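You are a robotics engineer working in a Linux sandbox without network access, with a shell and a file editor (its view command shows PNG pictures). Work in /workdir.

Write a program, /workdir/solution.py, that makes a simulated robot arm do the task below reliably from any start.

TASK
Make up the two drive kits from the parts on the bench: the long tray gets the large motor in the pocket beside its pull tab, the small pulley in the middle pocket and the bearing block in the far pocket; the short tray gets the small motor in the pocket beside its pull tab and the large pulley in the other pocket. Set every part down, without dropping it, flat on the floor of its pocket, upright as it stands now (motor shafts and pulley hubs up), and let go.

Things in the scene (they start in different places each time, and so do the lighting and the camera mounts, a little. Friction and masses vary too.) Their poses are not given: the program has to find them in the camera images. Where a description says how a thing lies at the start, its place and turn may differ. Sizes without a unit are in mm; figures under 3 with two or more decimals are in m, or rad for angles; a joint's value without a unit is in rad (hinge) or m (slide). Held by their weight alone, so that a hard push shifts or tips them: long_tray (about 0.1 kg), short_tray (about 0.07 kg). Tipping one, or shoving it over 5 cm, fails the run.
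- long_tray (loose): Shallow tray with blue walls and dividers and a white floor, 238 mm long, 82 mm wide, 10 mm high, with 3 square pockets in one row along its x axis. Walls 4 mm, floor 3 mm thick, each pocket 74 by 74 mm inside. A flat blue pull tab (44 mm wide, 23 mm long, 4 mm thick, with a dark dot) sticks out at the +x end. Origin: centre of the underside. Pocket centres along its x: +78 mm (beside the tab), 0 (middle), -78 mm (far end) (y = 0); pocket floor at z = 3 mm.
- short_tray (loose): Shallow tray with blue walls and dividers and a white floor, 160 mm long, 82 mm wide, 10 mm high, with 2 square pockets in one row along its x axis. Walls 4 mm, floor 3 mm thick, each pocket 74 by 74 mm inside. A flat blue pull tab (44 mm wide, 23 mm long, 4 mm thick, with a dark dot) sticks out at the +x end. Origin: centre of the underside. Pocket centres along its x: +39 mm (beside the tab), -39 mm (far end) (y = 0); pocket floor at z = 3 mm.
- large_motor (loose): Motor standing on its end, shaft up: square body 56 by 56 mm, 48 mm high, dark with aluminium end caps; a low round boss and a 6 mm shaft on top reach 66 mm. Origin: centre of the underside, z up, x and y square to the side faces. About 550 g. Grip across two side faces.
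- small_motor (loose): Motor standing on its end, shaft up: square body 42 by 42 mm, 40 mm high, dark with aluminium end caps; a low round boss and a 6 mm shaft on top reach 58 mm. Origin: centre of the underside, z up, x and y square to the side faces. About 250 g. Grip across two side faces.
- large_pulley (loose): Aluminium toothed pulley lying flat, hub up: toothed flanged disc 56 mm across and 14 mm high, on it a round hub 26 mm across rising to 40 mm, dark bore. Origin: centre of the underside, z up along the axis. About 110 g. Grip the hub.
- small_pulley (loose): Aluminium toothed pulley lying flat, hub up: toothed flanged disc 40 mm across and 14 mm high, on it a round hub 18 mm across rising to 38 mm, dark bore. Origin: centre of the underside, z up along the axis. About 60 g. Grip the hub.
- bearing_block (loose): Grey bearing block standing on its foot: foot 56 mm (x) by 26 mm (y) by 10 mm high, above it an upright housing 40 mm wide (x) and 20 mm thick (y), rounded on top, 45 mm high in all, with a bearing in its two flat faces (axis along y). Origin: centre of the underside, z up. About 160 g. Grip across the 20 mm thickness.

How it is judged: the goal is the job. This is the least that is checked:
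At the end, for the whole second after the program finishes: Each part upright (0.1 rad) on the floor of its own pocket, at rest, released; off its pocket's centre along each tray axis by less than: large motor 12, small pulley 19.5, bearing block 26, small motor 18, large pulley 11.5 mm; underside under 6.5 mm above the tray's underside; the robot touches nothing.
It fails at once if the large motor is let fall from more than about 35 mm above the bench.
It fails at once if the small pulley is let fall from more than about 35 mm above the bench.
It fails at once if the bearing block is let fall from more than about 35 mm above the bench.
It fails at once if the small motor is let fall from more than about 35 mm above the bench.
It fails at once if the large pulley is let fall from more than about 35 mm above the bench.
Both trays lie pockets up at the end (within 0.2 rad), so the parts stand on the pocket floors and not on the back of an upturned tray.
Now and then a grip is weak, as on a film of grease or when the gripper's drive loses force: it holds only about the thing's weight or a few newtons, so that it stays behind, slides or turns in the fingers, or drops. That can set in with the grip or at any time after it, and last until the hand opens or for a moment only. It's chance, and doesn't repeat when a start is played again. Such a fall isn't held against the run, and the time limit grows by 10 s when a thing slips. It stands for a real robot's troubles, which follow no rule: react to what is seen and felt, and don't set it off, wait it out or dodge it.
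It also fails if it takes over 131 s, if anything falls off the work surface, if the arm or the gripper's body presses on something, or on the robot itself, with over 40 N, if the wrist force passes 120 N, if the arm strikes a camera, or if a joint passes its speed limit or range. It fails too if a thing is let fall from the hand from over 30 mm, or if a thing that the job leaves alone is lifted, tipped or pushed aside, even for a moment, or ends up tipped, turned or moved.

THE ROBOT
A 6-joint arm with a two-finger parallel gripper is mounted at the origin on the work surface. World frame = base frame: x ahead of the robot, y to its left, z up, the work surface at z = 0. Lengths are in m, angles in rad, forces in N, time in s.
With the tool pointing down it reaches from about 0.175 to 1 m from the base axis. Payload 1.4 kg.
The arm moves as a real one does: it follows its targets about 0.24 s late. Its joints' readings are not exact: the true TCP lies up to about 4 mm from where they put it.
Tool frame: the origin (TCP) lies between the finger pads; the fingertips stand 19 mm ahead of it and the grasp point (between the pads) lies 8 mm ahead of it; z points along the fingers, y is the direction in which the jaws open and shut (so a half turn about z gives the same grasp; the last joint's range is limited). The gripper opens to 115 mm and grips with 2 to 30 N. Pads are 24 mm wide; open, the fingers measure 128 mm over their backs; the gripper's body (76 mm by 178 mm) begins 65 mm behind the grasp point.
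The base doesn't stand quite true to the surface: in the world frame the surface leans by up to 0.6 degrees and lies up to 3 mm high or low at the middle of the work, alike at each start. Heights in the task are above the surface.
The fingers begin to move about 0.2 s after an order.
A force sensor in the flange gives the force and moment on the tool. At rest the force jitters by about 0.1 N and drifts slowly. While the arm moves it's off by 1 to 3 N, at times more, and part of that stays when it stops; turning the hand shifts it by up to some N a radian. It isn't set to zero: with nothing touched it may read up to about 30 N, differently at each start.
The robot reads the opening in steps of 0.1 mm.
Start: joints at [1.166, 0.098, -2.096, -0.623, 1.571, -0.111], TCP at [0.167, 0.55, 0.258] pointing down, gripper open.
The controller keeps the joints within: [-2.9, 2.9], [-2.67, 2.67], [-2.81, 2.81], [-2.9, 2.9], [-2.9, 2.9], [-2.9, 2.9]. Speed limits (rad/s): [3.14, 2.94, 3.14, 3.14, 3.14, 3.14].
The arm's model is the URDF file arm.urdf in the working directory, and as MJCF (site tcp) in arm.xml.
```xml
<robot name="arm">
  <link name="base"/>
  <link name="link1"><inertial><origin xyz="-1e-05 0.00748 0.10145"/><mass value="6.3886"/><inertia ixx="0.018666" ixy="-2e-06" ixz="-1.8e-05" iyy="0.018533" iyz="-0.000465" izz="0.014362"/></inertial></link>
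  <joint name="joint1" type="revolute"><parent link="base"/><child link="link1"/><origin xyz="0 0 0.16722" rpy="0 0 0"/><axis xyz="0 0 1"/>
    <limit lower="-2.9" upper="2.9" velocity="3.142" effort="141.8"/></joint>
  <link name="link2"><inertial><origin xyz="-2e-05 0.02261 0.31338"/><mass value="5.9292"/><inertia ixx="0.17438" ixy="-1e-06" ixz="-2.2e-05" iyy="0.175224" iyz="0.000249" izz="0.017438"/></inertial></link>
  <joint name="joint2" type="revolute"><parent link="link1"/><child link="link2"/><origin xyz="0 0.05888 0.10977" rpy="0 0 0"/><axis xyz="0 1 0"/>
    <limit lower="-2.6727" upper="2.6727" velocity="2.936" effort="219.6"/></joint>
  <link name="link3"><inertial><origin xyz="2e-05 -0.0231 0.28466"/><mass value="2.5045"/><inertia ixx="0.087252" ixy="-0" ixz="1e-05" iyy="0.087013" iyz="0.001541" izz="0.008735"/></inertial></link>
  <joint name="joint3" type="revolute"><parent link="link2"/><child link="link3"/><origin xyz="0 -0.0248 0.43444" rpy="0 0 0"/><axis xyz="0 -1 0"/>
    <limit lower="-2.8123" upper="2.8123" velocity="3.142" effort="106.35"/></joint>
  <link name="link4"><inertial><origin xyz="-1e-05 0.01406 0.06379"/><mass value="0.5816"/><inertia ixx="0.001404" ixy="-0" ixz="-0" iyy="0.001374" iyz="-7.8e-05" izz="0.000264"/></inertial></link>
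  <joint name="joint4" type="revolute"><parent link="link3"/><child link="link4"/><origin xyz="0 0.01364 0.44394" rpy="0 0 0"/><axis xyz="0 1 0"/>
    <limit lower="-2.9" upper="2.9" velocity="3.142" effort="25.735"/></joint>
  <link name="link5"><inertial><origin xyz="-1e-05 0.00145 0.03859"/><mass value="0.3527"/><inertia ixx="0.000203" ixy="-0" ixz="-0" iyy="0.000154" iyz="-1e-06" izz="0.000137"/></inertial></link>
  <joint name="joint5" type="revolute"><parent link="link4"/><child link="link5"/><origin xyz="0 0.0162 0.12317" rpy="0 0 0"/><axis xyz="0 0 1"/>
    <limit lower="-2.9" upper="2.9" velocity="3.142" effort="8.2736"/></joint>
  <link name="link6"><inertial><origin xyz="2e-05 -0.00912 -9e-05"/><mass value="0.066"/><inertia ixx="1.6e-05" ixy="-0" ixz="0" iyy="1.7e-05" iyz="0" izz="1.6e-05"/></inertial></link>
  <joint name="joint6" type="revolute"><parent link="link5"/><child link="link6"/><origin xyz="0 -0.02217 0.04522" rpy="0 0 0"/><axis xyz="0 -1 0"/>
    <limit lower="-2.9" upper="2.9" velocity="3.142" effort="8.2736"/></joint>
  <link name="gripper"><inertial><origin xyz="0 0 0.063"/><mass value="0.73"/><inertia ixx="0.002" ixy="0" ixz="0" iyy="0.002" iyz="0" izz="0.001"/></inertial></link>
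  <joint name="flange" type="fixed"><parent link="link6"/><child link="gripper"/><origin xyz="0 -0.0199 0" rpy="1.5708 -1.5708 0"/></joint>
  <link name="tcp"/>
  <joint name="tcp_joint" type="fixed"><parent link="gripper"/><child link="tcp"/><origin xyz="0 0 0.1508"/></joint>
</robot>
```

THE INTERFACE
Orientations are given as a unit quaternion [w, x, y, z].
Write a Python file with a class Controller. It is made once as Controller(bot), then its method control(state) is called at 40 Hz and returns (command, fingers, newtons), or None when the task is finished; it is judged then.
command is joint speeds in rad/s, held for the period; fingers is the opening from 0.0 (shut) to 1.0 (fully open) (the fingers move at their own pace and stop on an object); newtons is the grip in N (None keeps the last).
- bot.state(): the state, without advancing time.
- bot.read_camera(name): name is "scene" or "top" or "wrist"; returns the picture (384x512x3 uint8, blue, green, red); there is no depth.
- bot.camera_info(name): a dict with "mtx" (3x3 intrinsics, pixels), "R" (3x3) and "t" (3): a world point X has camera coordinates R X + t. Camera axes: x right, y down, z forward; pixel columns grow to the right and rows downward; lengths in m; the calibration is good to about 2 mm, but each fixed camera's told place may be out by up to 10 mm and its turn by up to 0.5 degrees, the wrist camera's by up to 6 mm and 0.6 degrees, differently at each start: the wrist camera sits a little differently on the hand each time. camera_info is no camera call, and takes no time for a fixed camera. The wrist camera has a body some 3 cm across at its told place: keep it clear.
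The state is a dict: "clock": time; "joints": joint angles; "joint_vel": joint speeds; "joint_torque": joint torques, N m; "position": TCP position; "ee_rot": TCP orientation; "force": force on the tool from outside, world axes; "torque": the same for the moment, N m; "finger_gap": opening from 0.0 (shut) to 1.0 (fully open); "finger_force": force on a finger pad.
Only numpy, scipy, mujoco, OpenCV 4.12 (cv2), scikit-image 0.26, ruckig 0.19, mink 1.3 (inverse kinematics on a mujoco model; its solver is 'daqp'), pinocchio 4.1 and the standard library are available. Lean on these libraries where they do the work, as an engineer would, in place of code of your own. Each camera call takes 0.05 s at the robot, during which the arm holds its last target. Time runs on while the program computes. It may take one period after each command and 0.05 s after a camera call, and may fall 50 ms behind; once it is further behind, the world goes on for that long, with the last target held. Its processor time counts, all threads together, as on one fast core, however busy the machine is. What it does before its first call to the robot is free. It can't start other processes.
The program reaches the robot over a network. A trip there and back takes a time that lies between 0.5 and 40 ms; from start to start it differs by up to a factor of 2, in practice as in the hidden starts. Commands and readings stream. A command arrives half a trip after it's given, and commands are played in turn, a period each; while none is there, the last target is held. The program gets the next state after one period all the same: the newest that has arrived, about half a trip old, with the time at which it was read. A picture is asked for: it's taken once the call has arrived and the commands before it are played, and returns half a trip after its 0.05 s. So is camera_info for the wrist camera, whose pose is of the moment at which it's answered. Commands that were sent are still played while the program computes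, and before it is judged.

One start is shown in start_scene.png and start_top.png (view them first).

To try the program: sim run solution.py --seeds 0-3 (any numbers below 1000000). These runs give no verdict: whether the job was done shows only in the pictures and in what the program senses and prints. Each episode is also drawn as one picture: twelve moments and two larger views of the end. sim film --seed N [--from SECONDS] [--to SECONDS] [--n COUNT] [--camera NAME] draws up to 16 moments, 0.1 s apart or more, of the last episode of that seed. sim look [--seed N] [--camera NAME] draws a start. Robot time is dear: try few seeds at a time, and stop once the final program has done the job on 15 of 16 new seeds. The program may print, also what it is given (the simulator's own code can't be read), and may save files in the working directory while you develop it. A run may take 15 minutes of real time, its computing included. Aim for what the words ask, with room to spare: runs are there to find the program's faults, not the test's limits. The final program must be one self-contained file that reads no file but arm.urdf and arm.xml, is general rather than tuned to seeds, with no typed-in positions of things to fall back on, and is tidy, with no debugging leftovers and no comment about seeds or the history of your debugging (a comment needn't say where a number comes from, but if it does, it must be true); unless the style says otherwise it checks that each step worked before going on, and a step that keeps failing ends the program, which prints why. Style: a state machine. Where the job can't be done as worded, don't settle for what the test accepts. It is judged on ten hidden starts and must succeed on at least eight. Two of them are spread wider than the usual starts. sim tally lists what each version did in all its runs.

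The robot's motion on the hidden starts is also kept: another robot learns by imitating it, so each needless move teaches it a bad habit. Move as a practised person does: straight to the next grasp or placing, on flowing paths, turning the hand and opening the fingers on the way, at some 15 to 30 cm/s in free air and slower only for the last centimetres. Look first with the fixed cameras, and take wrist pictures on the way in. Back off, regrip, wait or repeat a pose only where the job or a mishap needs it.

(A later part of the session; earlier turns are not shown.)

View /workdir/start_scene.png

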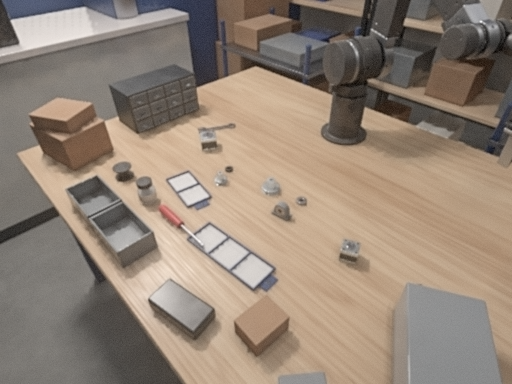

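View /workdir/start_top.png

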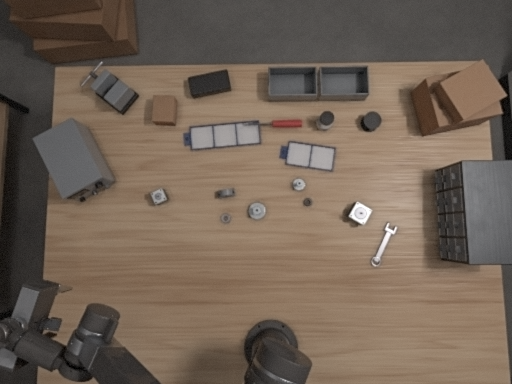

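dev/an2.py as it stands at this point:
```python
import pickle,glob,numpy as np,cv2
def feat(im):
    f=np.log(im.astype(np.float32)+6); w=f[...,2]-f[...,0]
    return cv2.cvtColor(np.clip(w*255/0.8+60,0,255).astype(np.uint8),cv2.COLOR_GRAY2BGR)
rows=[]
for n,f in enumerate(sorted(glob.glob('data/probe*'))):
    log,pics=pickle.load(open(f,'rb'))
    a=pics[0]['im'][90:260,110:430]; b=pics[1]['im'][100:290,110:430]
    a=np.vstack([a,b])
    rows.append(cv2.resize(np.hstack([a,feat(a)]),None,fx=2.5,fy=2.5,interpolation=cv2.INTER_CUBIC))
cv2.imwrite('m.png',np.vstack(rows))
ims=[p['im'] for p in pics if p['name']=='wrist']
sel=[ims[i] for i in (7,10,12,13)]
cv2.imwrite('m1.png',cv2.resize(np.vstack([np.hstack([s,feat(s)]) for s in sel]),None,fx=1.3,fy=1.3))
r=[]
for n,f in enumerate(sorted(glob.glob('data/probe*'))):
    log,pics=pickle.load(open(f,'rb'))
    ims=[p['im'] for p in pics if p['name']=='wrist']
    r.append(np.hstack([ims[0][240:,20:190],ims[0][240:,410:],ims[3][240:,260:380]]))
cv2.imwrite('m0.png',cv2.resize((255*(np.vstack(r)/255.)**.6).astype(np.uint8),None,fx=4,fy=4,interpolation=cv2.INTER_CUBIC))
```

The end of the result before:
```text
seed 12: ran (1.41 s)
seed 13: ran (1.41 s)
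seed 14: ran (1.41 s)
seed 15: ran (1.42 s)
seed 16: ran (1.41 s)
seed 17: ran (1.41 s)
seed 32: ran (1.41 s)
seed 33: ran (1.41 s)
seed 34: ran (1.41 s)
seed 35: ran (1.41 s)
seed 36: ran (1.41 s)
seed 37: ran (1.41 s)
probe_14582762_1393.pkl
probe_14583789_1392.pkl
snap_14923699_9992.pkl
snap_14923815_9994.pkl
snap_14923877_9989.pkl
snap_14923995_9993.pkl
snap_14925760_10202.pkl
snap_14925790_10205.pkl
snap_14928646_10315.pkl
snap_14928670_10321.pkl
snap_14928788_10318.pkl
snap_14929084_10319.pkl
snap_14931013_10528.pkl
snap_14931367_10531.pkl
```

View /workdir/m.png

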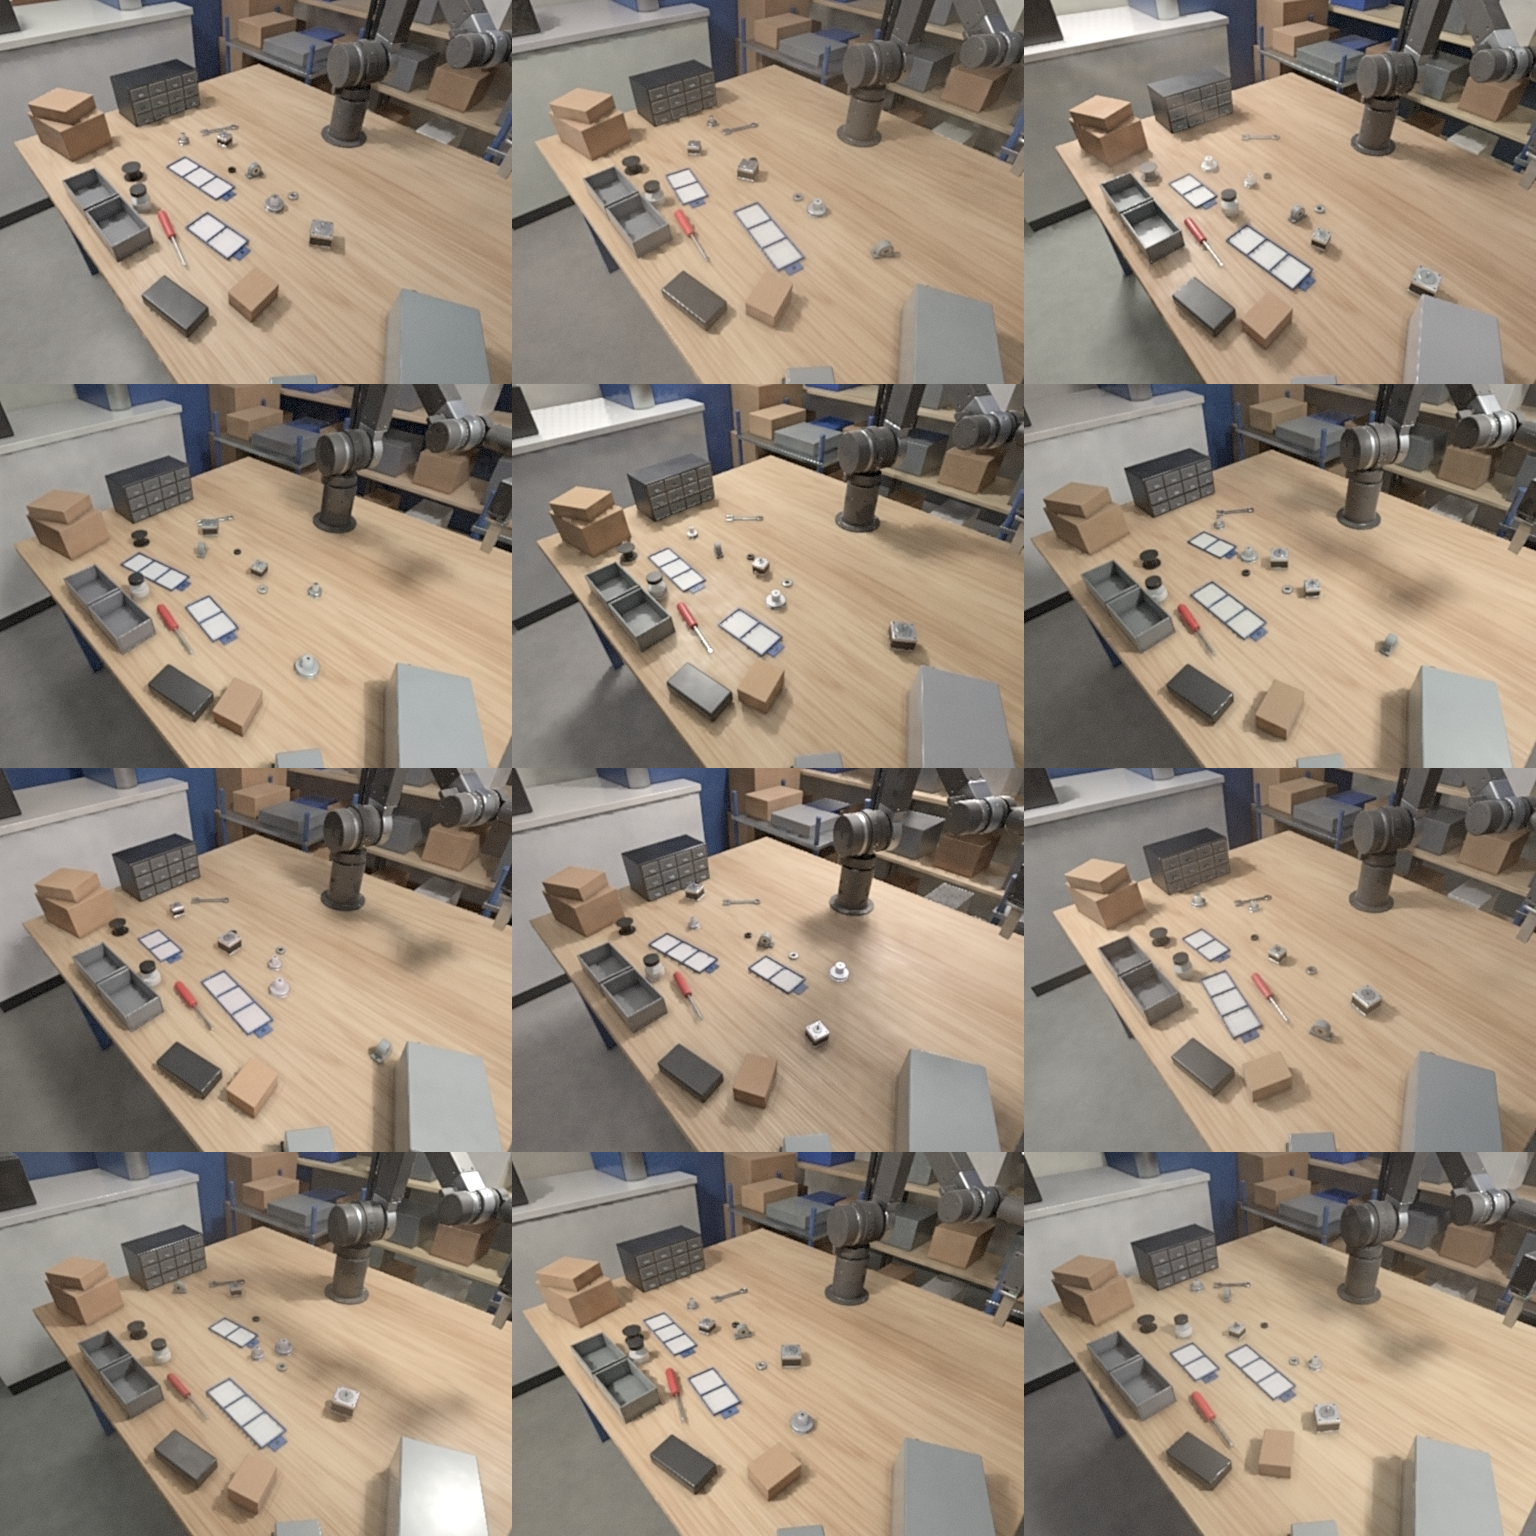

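```bash
cd /workdir; cat > dev/geo.py <<'EOF'
import cv2
import mujoco
import numpy as np
from scipy.optimize import linear_sum_assignment
from scipy.spatial.transform import Rotation

cv2.setNumThreads(1)
MM = 1e-3
DT = 1 / 40


# ---------------------------------------------------------------- geometry

def turn(rotvec):
    return cv2.Rodrigues(np.asarray(rotvec, float))[0]


def wrap(angle, period=2 * np.pi):
    return (angle + period / 2) % period - period / 2


class Pose:
    """A rigid transform: X -> R X + p."""

    def __init__(self, p=(0, 0, 0), R=np.eye(3)):
        self.p, self.R = np.array(p, float), np.array(R, float)

    @staticmethod
    def upright(x, y, z, yaw):
        return Pose((x, y, z), turn((0, 0, yaw)))

    def __call__(self, points):
        return np.asarray(points) @ self.R.T + self.p

    def __matmul__(self, other):
        return Pose(self(other.p), self.R @ other.R)

    def nudged(self, step):
        """Shifted by step[:3] and turned about its own origin by the rotation vector step[3:]."""
        return Pose(self.p + step[:3], turn(step[3:]) @ self.R)

    @property
    def inv(self):
        return Pose(-self.R.T @ self.p, self.R.T)

    @property
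    def yaw(self):
        return np.arctan2(self.R[1, 0], self.R[0, 0])

    @property
    def tilt(self):
        return np.arccos(np.clip(self.R[2, 2], -1, 1))


def rectangle(width, depth, z, x=0, y=0):
    return np.array([[x + a * width / 2, y + b * depth / 2, z] for a, b in ((1, 1), (-1, 1), (-1, -1), (1, -1))])


def circle(diameter, z, x=0, y=0, corners=24):
    a = np.linspace(0, 2 * np.pi, corners, endpoint=False)
    return np.c_[x + diameter / 2 * np.cos(a), y + diameter / 2 * np.sin(a), np.full(corners, z)]


def prism(outline, sweep):
    return np.vstack([outline, outline + sweep])


class Shape:
    """Convex solids (corner lists), the closed curves that show as edges, and the faces that look up; given in mm."""

    def __init__(self, solids, curves, tops=(), spacing=3.0):
        self.solids = [s * MM for s in solids]
        self.tops = [t * MM for t in tops]
        self.corners = np.vstack(self.solids)
        self.planes = [np.unique(ConvexHull(s).equations.round(7), axis=0) for s in self.solids]
        points, tangents = [], []
        for curve in curves:
            ends = np.roll(curve, -1, axis=0)
            for a, b in list(zip(curve, ends))[:1 if len(curve) == 2 else None]:
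                length = np.linalg.norm(b - a)
                count = max(1, round(length / spacing))
                points += [a + (b - a) * (i + 0.5) / count for i in range(count)]
                tangents += [(b - a) / length] * count
        self.points, self.tangents = np.array(points) * MM, np.array(tangents)

    def hides(self, points, eye):
        """Which of the points the solids hide from the eye, all in the shape's frame."""
        hidden = np.zeros(len(points), bool)
        for planes in self.planes:
            height = points @ planes[:, :3].T + planes[:, 3] + 0.3 * MM
            rate = (eye - points) @ planes[:, :3].T + 1e-12
            cross = -height / rate
            enter = np.where(rate < 0, cross, 0).max(axis=1)
            leave = np.where(rate > 0, cross, 1).min(axis=1)
            hidden |= np.maximum(enter, 0) < leave
        return hidden


def motor_shape(width, height, boss, screws):
    top, bottom = rectangle(width, width, height), rectangle(width, width, 0)
    marks = [circle(5, height, x, y, 8) for x, y, _ in rectangle(screws, screws, 0)]
    return Shape([prism(bottom, (0, 0, height)), prism(circle(6, height, corners=8), (0, 0, 18))],
                 [top, bottom, *np.stack([top, bottom], axis=1), circle(boss, height + 2), *marks], [top])


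def pulley_shape(disc, hub, height, bore):
    return Shape([prism(circle(disc, 0), (0, 0, 14)), prism(circle(hub, 14), (0, 0, height - 14))],
                 [circle(disc, 0), circle(disc, 14), circle(hub, height), circle(bore, height, corners=16)],
                 [circle(disc, 14), circle(hub, height)])


def block_shape():
    a = np.linspace(0, np.pi, 13)
    arch = np.c_[20 * np.cos(a), np.full(13, -10), 25 + 20 * np.sin(a)]
    face = np.vstack([arch, [[-20, -10, 10], [20, -10, 10]]])
    top, bottom = rectangle(56, 26, 10), rectangle(56, 26, 0)
    return Shape([prism(bottom, (0, 0, 10)), prism(face, (0, 20, 0))],
                 [top, bottom, face, face + (0, 20, 0)], [top, prism(arch[1:-1], (0, 20, 0))])


def tray_shape(pockets):
    length = 78 * len(pockets) + 4
    tab = rectangle(23, 44, 4, x=length / 2 + 11.5)
    walls = [rectangle(length, 4, 0, y=y) for y in (-39, 39)]
    walls += [rectangle(4, 82, 0, x=x) for x in (pockets[0] + 39, *(x - 39 for x in pockets))]
    return Shape([*(prism(w, (0, 0, 10)) for w in walls), prism(tab, (0, 0, -4))],
                 [rectangle(length, 82, 10), rectangle(length, 82, 0), tab,
                  *(rectangle(74, 74, z, x=x) for x in pockets for z in (3, 10))],
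                 [rectangle(length, 82, 10), tab], spacing=7.0)


# ---------------------------------------------------------------- vision

class View:
    """One picture, with the pose of the camera that took it."""

    LOG = np.log(np.arange(256, dtype=np.float32) + 8)
    GRAIN = 0.06  # gradients weaker than this count as texture rather than as an edge

    def __init__(self, image, intrinsics, camera):
        self.K, self.camera = np.array(intrinsics), camera
        blue, _, red = cv2.split(cv2.LUT(image, self.LOG))
        self.light = cv2.LUT(cv2.cvtColor(image, cv2.COLOR_BGR2GRAY), self.LOG)
        self.warmth = red - blue
        channels = [cv2.GaussianBlur(c, (5, 5), 0.8) for c in (self.light, 2 * self.warmth)]
        self.gradient = [cv2.Sobel(c, -1, *d, scale=1 / 8) for c in channels for d in ((1, 0), (0, 1))]
        self._directions = None

    def project(self, points):
        rays = self.camera.inv(points) @ self.K.T
        return rays[..., :2] / np.maximum(rays[..., 2:], 1e-3)

    def unproject(self, pixel, z):
        ray = self.camera.R @ np.linalg.solve(self.K, [*pixel, 1])
        return self.camera.p + ray * (z - self.camera.p[2]) / ray[2]

    def contains(self, pixels, border=3):
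        rows, columns = self.light.shape
        return ((pixels >= border) & (pixels < (columns - border, rows - border))).all(axis=-1)

    @property
    def directions(self):
        """Edge strength (0 to 1) and doubled edge angle as one complex number per pixel, at half size."""
        if self._directions is None:
            lx, ly, wx, wy = self.gradient
            xx, yy = lx * lx + wx * wx, ly * ly + wy * wy
            norm = 1 / (xx + yy + self.GRAIN ** 2)
            field = cv2.pyrDown(cv2.merge([(xx - yy) * norm, 2 * (lx * ly + wx * wy) * norm]))
            self._directions = field.view(np.complex64)[..., 0]
        return self._directions

    def edges(self, shape, pose, screens=()):
        """The shape's edge points in sight: their places, pixels and image normals."""
        points = pose(shape.points)
        pixels = self.project(points)
        seen = self.contains(pixels)
        for solid, place in ((shape, pose), *screens):
            back = place.inv
            seen[seen] = ~solid.hides(back(points[seen]), back(self.camera.p))
        points, pixels = points[seen], pixels[seen]
        along = self.project(points + MM * shape.tangents[seen] @ pose.R.T) - pixels
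        along /= np.linalg.norm(along, axis=1, keepdims=True) + 1e-9
        return points, pixels, along[:, ::-1] * (1, -1)

    def sweep(self, shape, pose, reach, screens=()):
        """Slides the shape over a level square of half-width reach; returns the best edge match and its pose."""
        points, pixels, normals = self.edges(shape, pose, screens)
        if len(points) < 20:
            return 0.0, pose
        centre = points.mean(axis=0)
        span = int(np.ceil(reach * self.K[0, 0] / np.linalg.norm(centre - self.camera.p) / 2))
        field = np.pad(self.directions, span + 1)
        cells = np.rint(pixels / 2).astype(int) + 1
        windows = np.lib.stride_tricks.sliding_window_view(field, (2 * span + 1,) * 2)[cells[:, 1], cells[:, 0]]
        wanted = ((normals[:, 0] - 1j * normals[:, 1]) ** 2).astype(np.complex64)
        match = np.tensordot(wanted, windows, 1).real / len(points)
        row, column = np.unravel_index(match.argmax(), match.shape)
        moved = self.unproject(self.project(centre) + 2 * (np.array([column, row]) - span), centre[2])
        return float(match.max()), Pose(pose.p + moved - centre, pose.R)

    def nearest_edges(self, pixels, normals, radius):
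        """For each point: the distance along its normal to the best image edge, and that edge's weight."""
        offsets = np.arange(-radius - 1, radius + 2, dtype=np.float32)
        lines = (pixels[:, None] + offsets[:, None] * normals[:, None]).astype(np.float32)
        lx, ly, wx, wy = (cv2.remap(g, lines, None, cv2.INTER_LINEAR) for g in self.gradient)
        nx, ny = normals[:, :1], normals[:, 1:]
        across = np.hypot(lx * nx + ly * ny, wx * nx + wy * ny)
        total = lx ** 2 + ly ** 2 + wx ** 2 + wy ** 2
        left, middle, right = across[:, :-2], across[:, 1:-1], across[:, 2:]
        strength = (middle >= left) * (middle > right) * middle ** 2 / (total[:, 1:-1] + self.GRAIN ** 2)
        best = np.arange(len(pixels)), (strength * np.exp(-0.5 * (offsets[1:-1] / radius) ** 2)).argmax(axis=1)
        fraction = 0.5 * (left - right)[best] / np.minimum((left - 2 * middle + right)[best], -1e-9)
        return offsets[1:-1][best[1]] + np.clip(fraction, -0.5, 0.5), strength[best] ** 2

    def fit(self, shape, pose, spread, screens=(), radii=(4, 3, 2, 2)):
        """Pulls the shape's edges onto the image's. spread: how far each of the six freedoms may be off.

        Returns the share of the edges in sight that the image bears out, and the pose.
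        """
        step, spread, support = np.zeros(6), np.asarray(spread, float), 0.0
        for radius in radii:
            current = pose.nudged(step)
            points, pixels, normals = self.edges(shape, current, screens)
            if len(points) < 20:
                return 0.0, pose
            gaps, strength = self.nearest_edges(pixels, normals, radius)
            local = self.camera.inv(points)
            across = normals * np.diag(self.K)[:2] / local[:, 2:]
            push = np.c_[across, -(across * local[:, :2]).sum(axis=1) / local[:, 2]] @ self.camera.R.T
            J = np.c_[push, np.cross(points - current.p, push)] * spread
            change = np.zeros(6)
            for scale in (radius, radius / 2, radius / 3):
                weight = strength / (1 + ((gaps - J @ change) / scale) ** 2) / 4
                change = np.linalg.solve(J.T * weight @ J + np.eye(6), J.T @ (weight * gaps) - step / spread)
            step = step + change * spread
            support = float(np.mean(np.sqrt(strength) * (np.abs(gaps - J @ change) < 1.5)))
        return support, pose.nudged(step)
from scipy.spatial import ConvexHull
SH=dict(large_motor=motor_shape(56,48,38,45),small_motor=motor_shape(42,40,22,31),large_pulley=pulley_shape(56,26,40,8),small_pulley=pulley_shape(40,18,38,8),block=block_shape(),long=tray_shape((78,0,-78)),short=tray_shape((39,-39)))
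def camof(info):
    R=np.array(info['R']);return Pose(np.array(info['t']),R).inv
EOF
cat > dev/t1.py <<'EOF'
import sys;sys.path.insert(0,'dev')
from geo import *
import pickle,glob,time
np.set_printoptions(precision=1,suppress=True,linewidth=160)
# rough hand-picked top pixels for these two recordings
G=[dict(large_motor=(173,173,.7),small_motor=(185,234,.45),large_pulley=(323,209,0),small_pulley=(297,182,0),block=(399,214,0),long=(306,146,1.66),short=(230,147,1.75)),
   dict(large_motor=(302,208,-.15),small_motor=(155,232,.8),large_pulley=(368,190,0),small_pulley=(237,212,0),block=(156,155,.7),long=(305,142,1.53),short=(220,151,1.6))]
crops=[]
for n,f in enumerate(sorted(glob.glob('data/probe*'))):
    log,pics=pickle.load(open(f,'rb'))
    top=View(pics[0]['im'],pics[0]['info']['mtx'],camof(pics[0]['info']))
    for k,(u,v,y) in G[n].items():
        sh=SH[k]; p=top.unproject((u,v),sh.tops[0][0,2]); P=Pose.upright(p[0],p[1],0,y)
        print(k,p*1000)
        for i,pc in enumerate(pics):
            if pc['name']!='wrist':continue
            t0=time.process_time()
            V=View(pc['im'],pc['info']['mtx'],camof(pc['info']))
            if not V.contains(V.project(P.p),30):continue
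            t1=time.process_time()
            s,Q=max((V.sweep(sh,P.nudged(np.r_[0,0,0,0,0,a]),.025) for a in ((-.03,0,.03) if k in('long','short') else (-.15,0,.15))),key=lambda x:x[0])
            t2=time.process_time()
            s2,Q=V.fit(sh,Q,[.01,.01,.006,.005,.005,.1],radii=(5,4,3,2,2))
            t3=time.process_time()
            print('   ',i,'still' if np.abs(pc['a']['joint_vel']).max()<.02 else 'move ',round(s,2),round(s2,2),Q.p*1000,round(np.degrees(Q.yaw),1),np.array([t1-t0,t2-t1,t3-t2])*1e3)
            if np.abs(pc['a']['joint_vel']).max()<.02:
                c=V.project(Q.p+[0,0,.02]); h=150 if k in('long','short') else 60; z=150/h
                im=cv2.warpAffine(pc['im'],np.array([[z,0,150-z*c[0]],[0,z,150-z*c[1]]]),(300,300),flags=cv2.INTER_CUBIC)
                im=cv2.convertScaleAbs(im,alpha=1.4)
                for q in V.edges(sh,Q)[1]: cv2.circle(im,tuple(np.rint(((q-c)*z+150)*16).astype(int)),12,(0,255,0),-1,cv2.LINE_AA,4)
                crops.append(im)
while len(crops)%5: crops.append(crops[0]*0)
cv2.imwrite('m.png',np.vstack([np.hstack(crops[i:i+5]) for i in range(0,len(crops),5)]))
EOF
OMP_NUM_THREADS=1 python3 dev/t1.py
```

View /workdir/m.png

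```text
large_motor [551.3 309.3  48. ]
    8 move  0.3 0.63 [566.3 282.8  -2.6] 37.5 [2.5 6.2 4.1]
    9 still 0.31 0.64 [552.2 293.7 -10.1] 36.1 [2.9 6.4 4.9]
small_motor [355.3 270.9  40. ]
    7 move  0.32 0.49 [370.4 242.1  -4.7] 16.7 [2.7 5.2 3.8]
    8 move  0.39 0.67 [368.7 241.9  -8.9] 18.2 [2.7 5.4 4.3]
    9 still 0.3 0.6 [349.8 258.1  -6.4] 19.2 [2.7 4.8 4.3]
    10 move  0.41 0.76 [349.2 244.8  -9. ] 18.6 [2.8 5.4 3.6]
large_pulley [ 427.7 -174.4   14. ]
    13 move  0.62 0.83 [ 427.1 -205.    -2.1] -8.7 [3.7 5.2 3.8]
    14 move  0.46 0.72 [ 427.9 -203.8   -2.4] -0.0 [2.5 4.7 3.4]
    16 move  0.64 0.76 [ 436.9 -175.8   -3.8] -0.2 [2.8 4.8 3.8]
    17 move  0.41 0.66 [ 435.3 -172.5   -2.5] -8.6 [2.6 4.6 3.8]
small_pulley [518.6 -92.7  14. ]
    11 move  0.57 0.82 [ 516.8 -121.2   -2.2] -8.6 [2.4 5.2 3. ]
    12 still 0.64 0.76 [ 517.8 -107.    -3.6] -8.6 [2.1 3.6 2.5]
    13 move  0.52 0.79 [ 518.7 -124.2   -4.1] 0.2 [2.1 3.8 2.5]
    17 move  0.61 0.7 [528.3 -94.1  -3.7] -0.2 [1.8 4.  2.6]
    18 still 0.61 0.78 [ 519.7 -101.2   -2.5] -0.2 [1.9 3.8 2.5]
    19 move  0.64 0.8 [519.8 -83.1  -1.9] -8.7 [2.1 4.2 2.5]
    20 move  0.68 0.76 [516.7 -82.8  -1.8] 8.6 [2.2 3.7 2.4]
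block [ 406.5 -421.8   10. ]
    15 still 0.55 0.64 [ 401.4 -438.3   -8.3] -8.3 [1.7 4.8 3.3]
long [ 640.7 -127.6   10. ]
    17 move  0.7 0.8 [ 650.9 -132.4   -7.9] 93.1 [2.  9.1 5.8]
    18 still 0.69 0.84 [ 643.7 -136.3   -5.2] 94.7 [ 2.6 11.9  6.9]
    19 move  0.7 0.77 [ 642.1 -122.5   -4.9] 92.8 [2.6 7.  6.9]
short [642.9 127.4  10. ]
    11 move  0.64 0.49 [640.9 100.   -2.6] 100.0 [1.7 4.5 3.4]
    20 move  0.82 0.86 [647.9 133.7  -2.9] 98.4 [2.8 7.5 5.2]
    21 still 0.79 0.83 [645.3 121.6  -3.9] 100.3 [2.2 6.8 8.6]
large_motor [ 441.4 -119.4   48. ]
    12 still 0.46 0.69 [ 429.4 -125.5   -7. ] -16.1 [1.9 5.4 3.9]
    13 move  0.43 0.63 [ 430.1 -141.7   -8.5] -16.4 [2.1 5.3 4.1]
    14 move  0.39 0.66 [ 431.2 -137.2   -7.9] -16.7 [2.2 4.7 3.6]
    16 move  0.39 0.73 [ 442.1 -107.1   -9.2] -19.7 [2.  4.8 3.3]
    17 move  0.47 0.69 [ 437.7 -106.2   -6.8] -18.2 [2.3 5.  3.4]
    18 still 0.33 0.6 [ 425.1 -119.1   -5.3] -15.9 [1.9 4.1 3.1]
small_motor [371.7 340.1  40. ]
    7 move  0.3 0.45 [377.4 319.5  -1.7] 47.8 [1.9 4.5 3.1]
    8 move  0.4 0.61 [375.8 317.   -8.6] 48.3 [2.  4.5 3.1]
    9 still 0.44 0.68 [357.5 333.3  -4.8] 47.0 [2.1 4.3 3.1]
    10 move  0.29 0.34 [350.4 324.3  -6.3] 47.3 [2.1 4.4 3.3]
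large_pulley [ 499.9 -338.8   14. ]
    14 move  0.65 0.8 [ 491.  -357.9   -3.1] 8.3 [1.9 4.4 2.8]
    15 still 0.69 0.8 [ 491.9 -341.    -2.7] 8.7 [2.2 3.8 2.8]
    16 move  0.65 0.82 [ 495.6 -330.8   -5.1] -8.7 [2.1 3.7 2.7]
small_pulley [433.1  85.4  14. ]
    10 move  0.65 0.86 [421.5  59.5  -2.1] 0.0 [1.7 4.5 2.8]
    11 move  0.63 0.77 [422.2  62.5  -0.7] 8.4 [2.4 4.3 3.2]
    12 still 0.69 0.76 [423.3  80.    0.7] 8.5 [2.1 4.6 2.9]
block [623.6 351.4  10. ]
    9 still 0.49 0.53 [608.1 346.1  -2.5] 38.9 [2.5 5.3 4. ]
long [ 662.2 -139.9   10. ]
    17 move  0.76 0.82 [ 662.6 -135.2   -8.4] 85.0 [2.5 6.9 6.4]
    18 still 0.73 0.89 [ 653.4 -140.1   -5. ] 86.9 [2.8 7.8 8. ]
    19 move  0.71 0.83 [ 651.3 -128.8   -4.6] 85.2 [2.7 8.3 6.1]
short [634.8 140.8  10. ]
    10 move  0.64 0.59 [623.4 123.   -2.6] 93.3 [2.3 6.2 6. ]
    20 move  0.74 0.91 [628.  156.1   1.1] 91.4 [2.5 7.5 5.9]
    21 still 0.8 0.85 [624.  145.6  -1.3] 93.0 [2.6 7.5 6.9]
```

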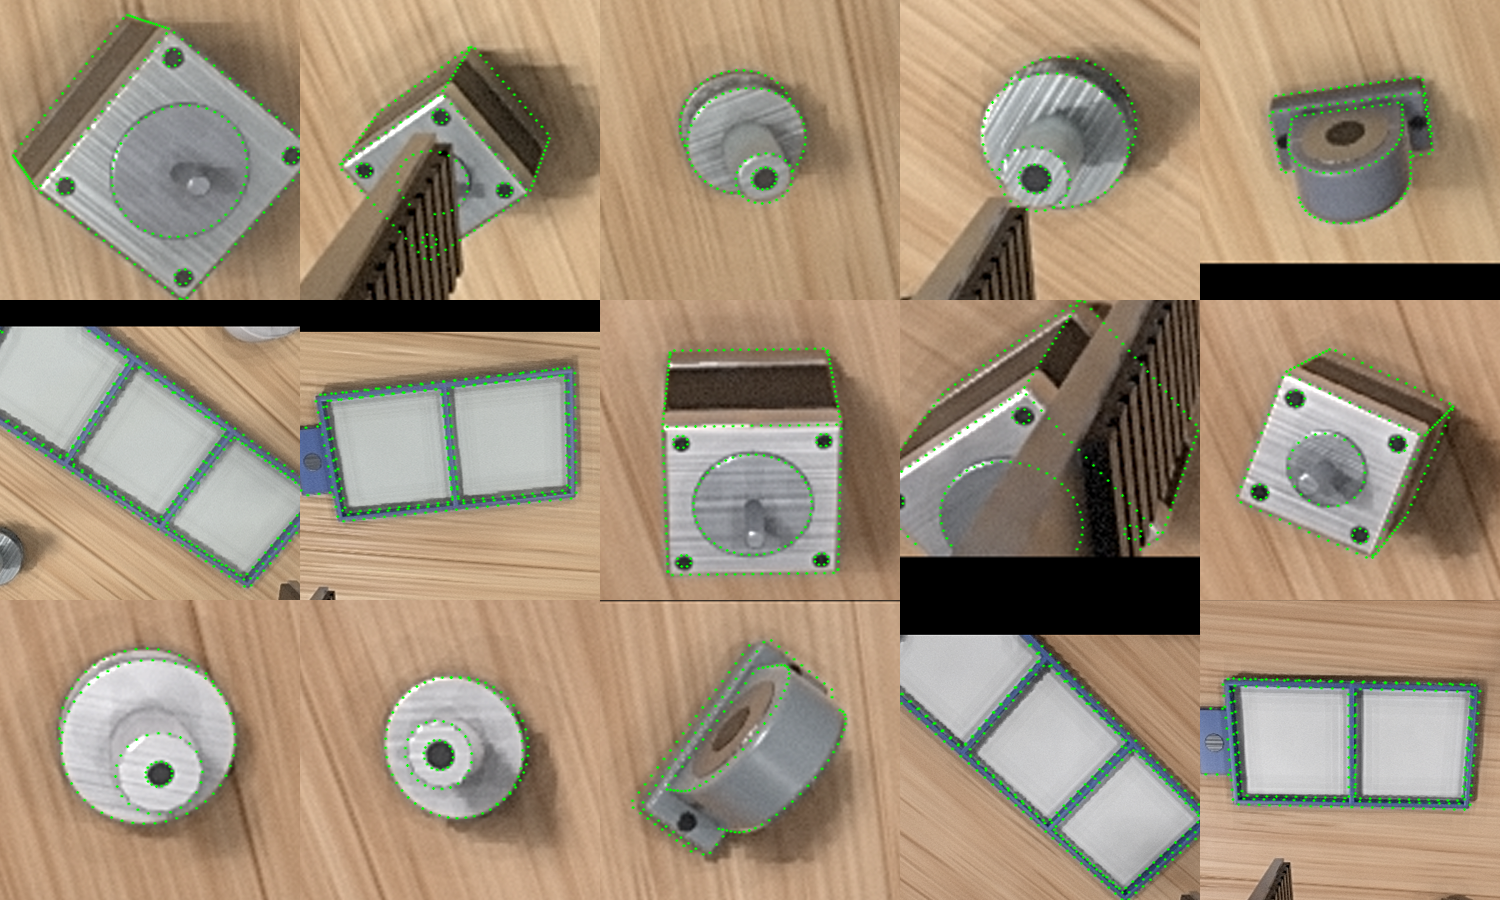

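```bash
cd /workdir; cat > dev/t2.py <<'EOF'
import sys;sys.path.insert(0,'dev')
from geo import *
import pickle,glob,time
from scipy.optimize import least_squares
np.set_printoptions(precision=2,suppress=True,linewidth=160)
exec(open('dev/t1.py').read().split('# rough hand-picked top pixels for these two recordings')[1].split('crops=[]')[0])
m=mujoco.MjModel.from_xml_path('arm.xml');d=mujoco.MjData(m)
def fk(q):
    d.qpos[:]=q;mujoco.mj_kinematics(m,d);return Pose(d.site_xpos[0],d.site_xmat[0].reshape(3,3))
out=[]
for n,f in enumerate(sorted(glob.glob('data/probe*'))):
    log,pics=pickle.load(open(f,'rb'))
    S=sorted([l[0] for l in log]+[p[k] for p in pics for k in 'abc'],key=lambda s:s['clock'])
    T=np.array([s['clock'] for s in S]);Qs=np.array([s['joints'] for s in S])
    hand=lambda t:fk([np.interp(t,T,Qs[:,j]) for j in range(6)])
    mount=fk(pics[2]['c']['joints']).inv@camof(pics[2]['info']); K=np.array(pics[2]['info']['mtx'])
    top=View(pics[0]['im'],pics[0]['info']['mtx'],camof(pics[0]['info']))
    obs=[];x0=[];names=list(G[n])
    for j,(k,(u,v,y)) in enumerate(G[n].items()):
        sh=SH[k]; p=top.unproject((u,v),sh.tops[0][0,2]); P=Pose.upright(p[0],p[1],0,y)
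        for i,pc in enumerate(pics):
            if pc['name']!='wrist':continue
            V=View(pc['im'],K,hand(pc['b']['clock']-.06)@mount)
            if not V.contains(V.project(P.p),30):continue
            s,Q=max((V.sweep(sh,P.nudged(np.r_[0,0,0,0,0,a]),.025) for a in ((-.03,0,.03) if k in('long','short') else (0,) if 'pul' in k else (-.15,0,.15))),key=lambda x:x[0])
            s2,Q=V.fit(sh,Q,[.01,.01,.006,.005,.005,.1],radii=(5,4,3,2,2))
            if s2<.5:continue
            pts,px,nr=V.edges(sh,Q);g,w=V.nearest_edges(px,nr,2)
            obs.append((j,pc['b']['clock'],Q.inv(pts),px+g[:,None]*nr,nr,np.sqrt(w),i)); last=Q
        x0+=[*last.p,last.yaw,0]
    def res(x,split=False):
        r=[];M=mount.nudged(x[:6])
        for oi,(j,t,pts,px,nr,w,i) in enumerate(obs):
            o=x[12+5*j:17+5*j]; z=o[2]
            X=(hand(t-x[6])@M).inv(Pose.upright(*o[:4])(pts))
            u=X[:,:2]/X[:,2:]; u=u*(1+x[7]+x[8]*(u**2).sum(1,keepdims=True))
            r.append((((u*K[0,0]+K[:2,2])-px)*nr).sum(1)*w)
        if split:return r
        o=x[12:].reshape(-1,5)
        return np.concatenate(r+[x[:3]/.003,x[3:6]/.005,x[9:12],o[:,4],(o[:,3]-np.array(x0)[3::5])/.1,[x[7]/.01]])
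    R=least_squares(res,np.r_[np.zeros(6),.06,0,0,0,0,0,x0],loss='soft_l1',x_scale='jac');x=R.x
    print('mount',x[:3]*1e3,np.degrees(x[3:6]),'tau',x[6],'f',x[7],'k1',x[8])
    for j,k in enumerate(names):print(k,x[12+5*j:15+5*j]*1e3)
    print([(names[o[0]][:7],o[-1],round(float(r.std()),2)) for o,r in zip(obs,res(x,True))])
    out.append((mount,x))
pickle.dump(out,open('data/ba.pkl','wb'))
EOF
OMP_NUM_THREADS=1 python3 dev/t2.py
```

```text
mount [ 0.99  2.34 -0.03] [-0.48  0.37 -0.36] tau 0.053705911805346146 f 0.0017217340135953353 k1 0.005774562171700967
large_motor [558.52 295.08 -11.36]
small_motor [360.36 262.27   1.49]
large_pulley [ 433.37 -186.77   -4.56]
small_pulley [ 524.41 -104.51   -4.42]
block [ 407.4  -440.87  -15.69]
long [ 649.04 -138.75   -5.48]
short [648.33 117.28  -4.23]
[('large_m', 9, 0.6), ('small_m', 8, 1.09), ('small_m', 9, 0.89), ('small_m', 10, 1.17), ('large_p', 13, 0.67), ('large_p', 14, 0.92), ('large_p', 16, 0.56), ('large_p', 17, 0.56), ('small_p', 11, 0.65), ('small_p', 12, 0.67), ('small_p', 13, 0.68), ('small_p', 17, 0.79), ('small_p', 18, 0.75), ('small_p', 19, 0.89), ('small_p', 20, 0.97), ('block', 15, 0.64), ('long', 18, 0.65), ('long', 19, 0.69), ('short', 11, 1.1), ('short', 20, 0.92), ('short', 21, 0.83)]
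mount [ 1.16 -3.02  0.48] [-0.78  0.52 -0.26] tau 0.05743338665952965 f 0.005579966013843595 k1 -0.003986752025212179
large_motor [ 433.78 -117.75   -3.85]
small_motor [362.22 336.79  -2.49]
large_pulley [ 494.53 -337.91   -5.58]
small_pulley [425.58  82.63  -1.53]
block [611.29 349.72  -4.38]
long [ 656.92 -139.63   -6.47]
short [627.06 144.02  -4.33]
[('large_m', 12, 0.89), ('large_m', 13, 1.17), ('large_m', 14, 1.01), ('large_m', 16, 1.31), ('large_m', 17, 0.86), ('large_m', 18, 0.96), ('small_m', 8, 1.14), ('small_m', 9, 0.92), ('small_m', 10, 1.05), ('large_p', 14, 0.49), ('large_p', 15, 0.56), ('large_p', 16, 0.49), ('large_p', 17, 0.71), ('small_p', 10, 0.51), ('small_p', 11, 0.67), ('small_p', 12, 0.65), ('block', 9, 0.91), ('long', 18, 1.0), ('long', 19, 1.66), ('short', 11, 0.62), ('short', 20, 0.89), ('short', 21, 0.97)]
```

```bash
cd /workdir; cat > dev/t3.py <<'EOF'
import sys;sys.path.insert(0,'dev')
from geo import *
import pickle,glob
np.set_printoptions(precision=2,suppress=True,linewidth=160)
ba=pickle.load(open('data/ba.pkl','rb'));mount=ba[0][0]
K=np.array([[424.573,0,253.5202],[0,424.573,191.5857],[0,0,1]])
ims=[cv2.imread(f'looks/wrist_{i}.png') for i in range(48)]
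g=[cv2.GaussianBlur(np.log(cv2.cvtColor(i,6).astype(np.float32)+8),(0,0),1) for i in ims]
def E(a): return np.minimum(np.hypot(cv2.Sobel(a,-1,1,0),cv2.Sobel(a,-1,0,1)),1)
e=[E(a) for a in g]
outs=[]
for name,(x0,x1,y0,y1) in dict(L=(90,175,245,350),R=(435,490,245,340)).items():
    T=e[0][y0:y1,x0:x1];sh=[]
    for it in range(2):
        sh=[]
        for a in e:
            ap=np.pad(a,40)
            r=cv2.matchTemplate(ap[y0:y1+80,x0:x1+80],T,cv2.TM_CCOEFF_NORMED);sh.append(np.array(cv2.minMaxLoc(r)[3])-40)
        sh=np.array(sh,float);sh-=sh.mean(0)
        W=lambda a,s:cv2.warpAffine(a,np.array([[1,0,-s[0]],[0,1,-s[1]]]),(512,384),borderMode=cv2.BORDER_REPLICATE)
        T=np.mean([W(a,s) for a,s in zip(e,sh)],0)[y0:y1,x0:x1].astype(np.float32)
    print(name,sh.std(0),sh.min(0),sh.max(0))
    avg=np.mean([W(a.astype(np.float32),s) for a,s in zip(ims,sh)],0)
    u0=20 if name=='L' else 362
    c=cv2.resize(np.clip(avg[234:,u0:u0+150]*1.7,0,255).astype(np.uint8),None,fx=6,fy=6,interpolation=cv2.INTER_CUBIC)
    for k in range(0,150,10):
        cv2.putText(c,str(u0+k),(k*6+3,12),0,.4,(255,0,0));cv2.line(c,(k*6+3,0),(k*6+3,900),(255,160,160),1)
        cv2.putText(c,str(234+k),(0,k*6+3),0,.4,(255,0,0));cv2.line(c,(0,k*6+3),(900,k*6+3),(255,160,160),1)
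    outs.append(c)
cv2.imwrite('m.png',np.hstack(outs))
print(mount.p,mount.R)
EOF
OMP_NUM_THREADS=1 python3 dev/t3.py
```

View /workdir/m.png

```text
L [6.2  8.45] [-15.94 -18.1 ] [12.06 12.9 ]
R [6.79 7.43] [-15.   -16.02] [14.   12.98]
[ 0.08 -0.02 -0.13] [[-0.   -0.95 -0.3 ]
 [ 1.   -0.    0.  ]
 [-0.   -0.3   0.95]]
```

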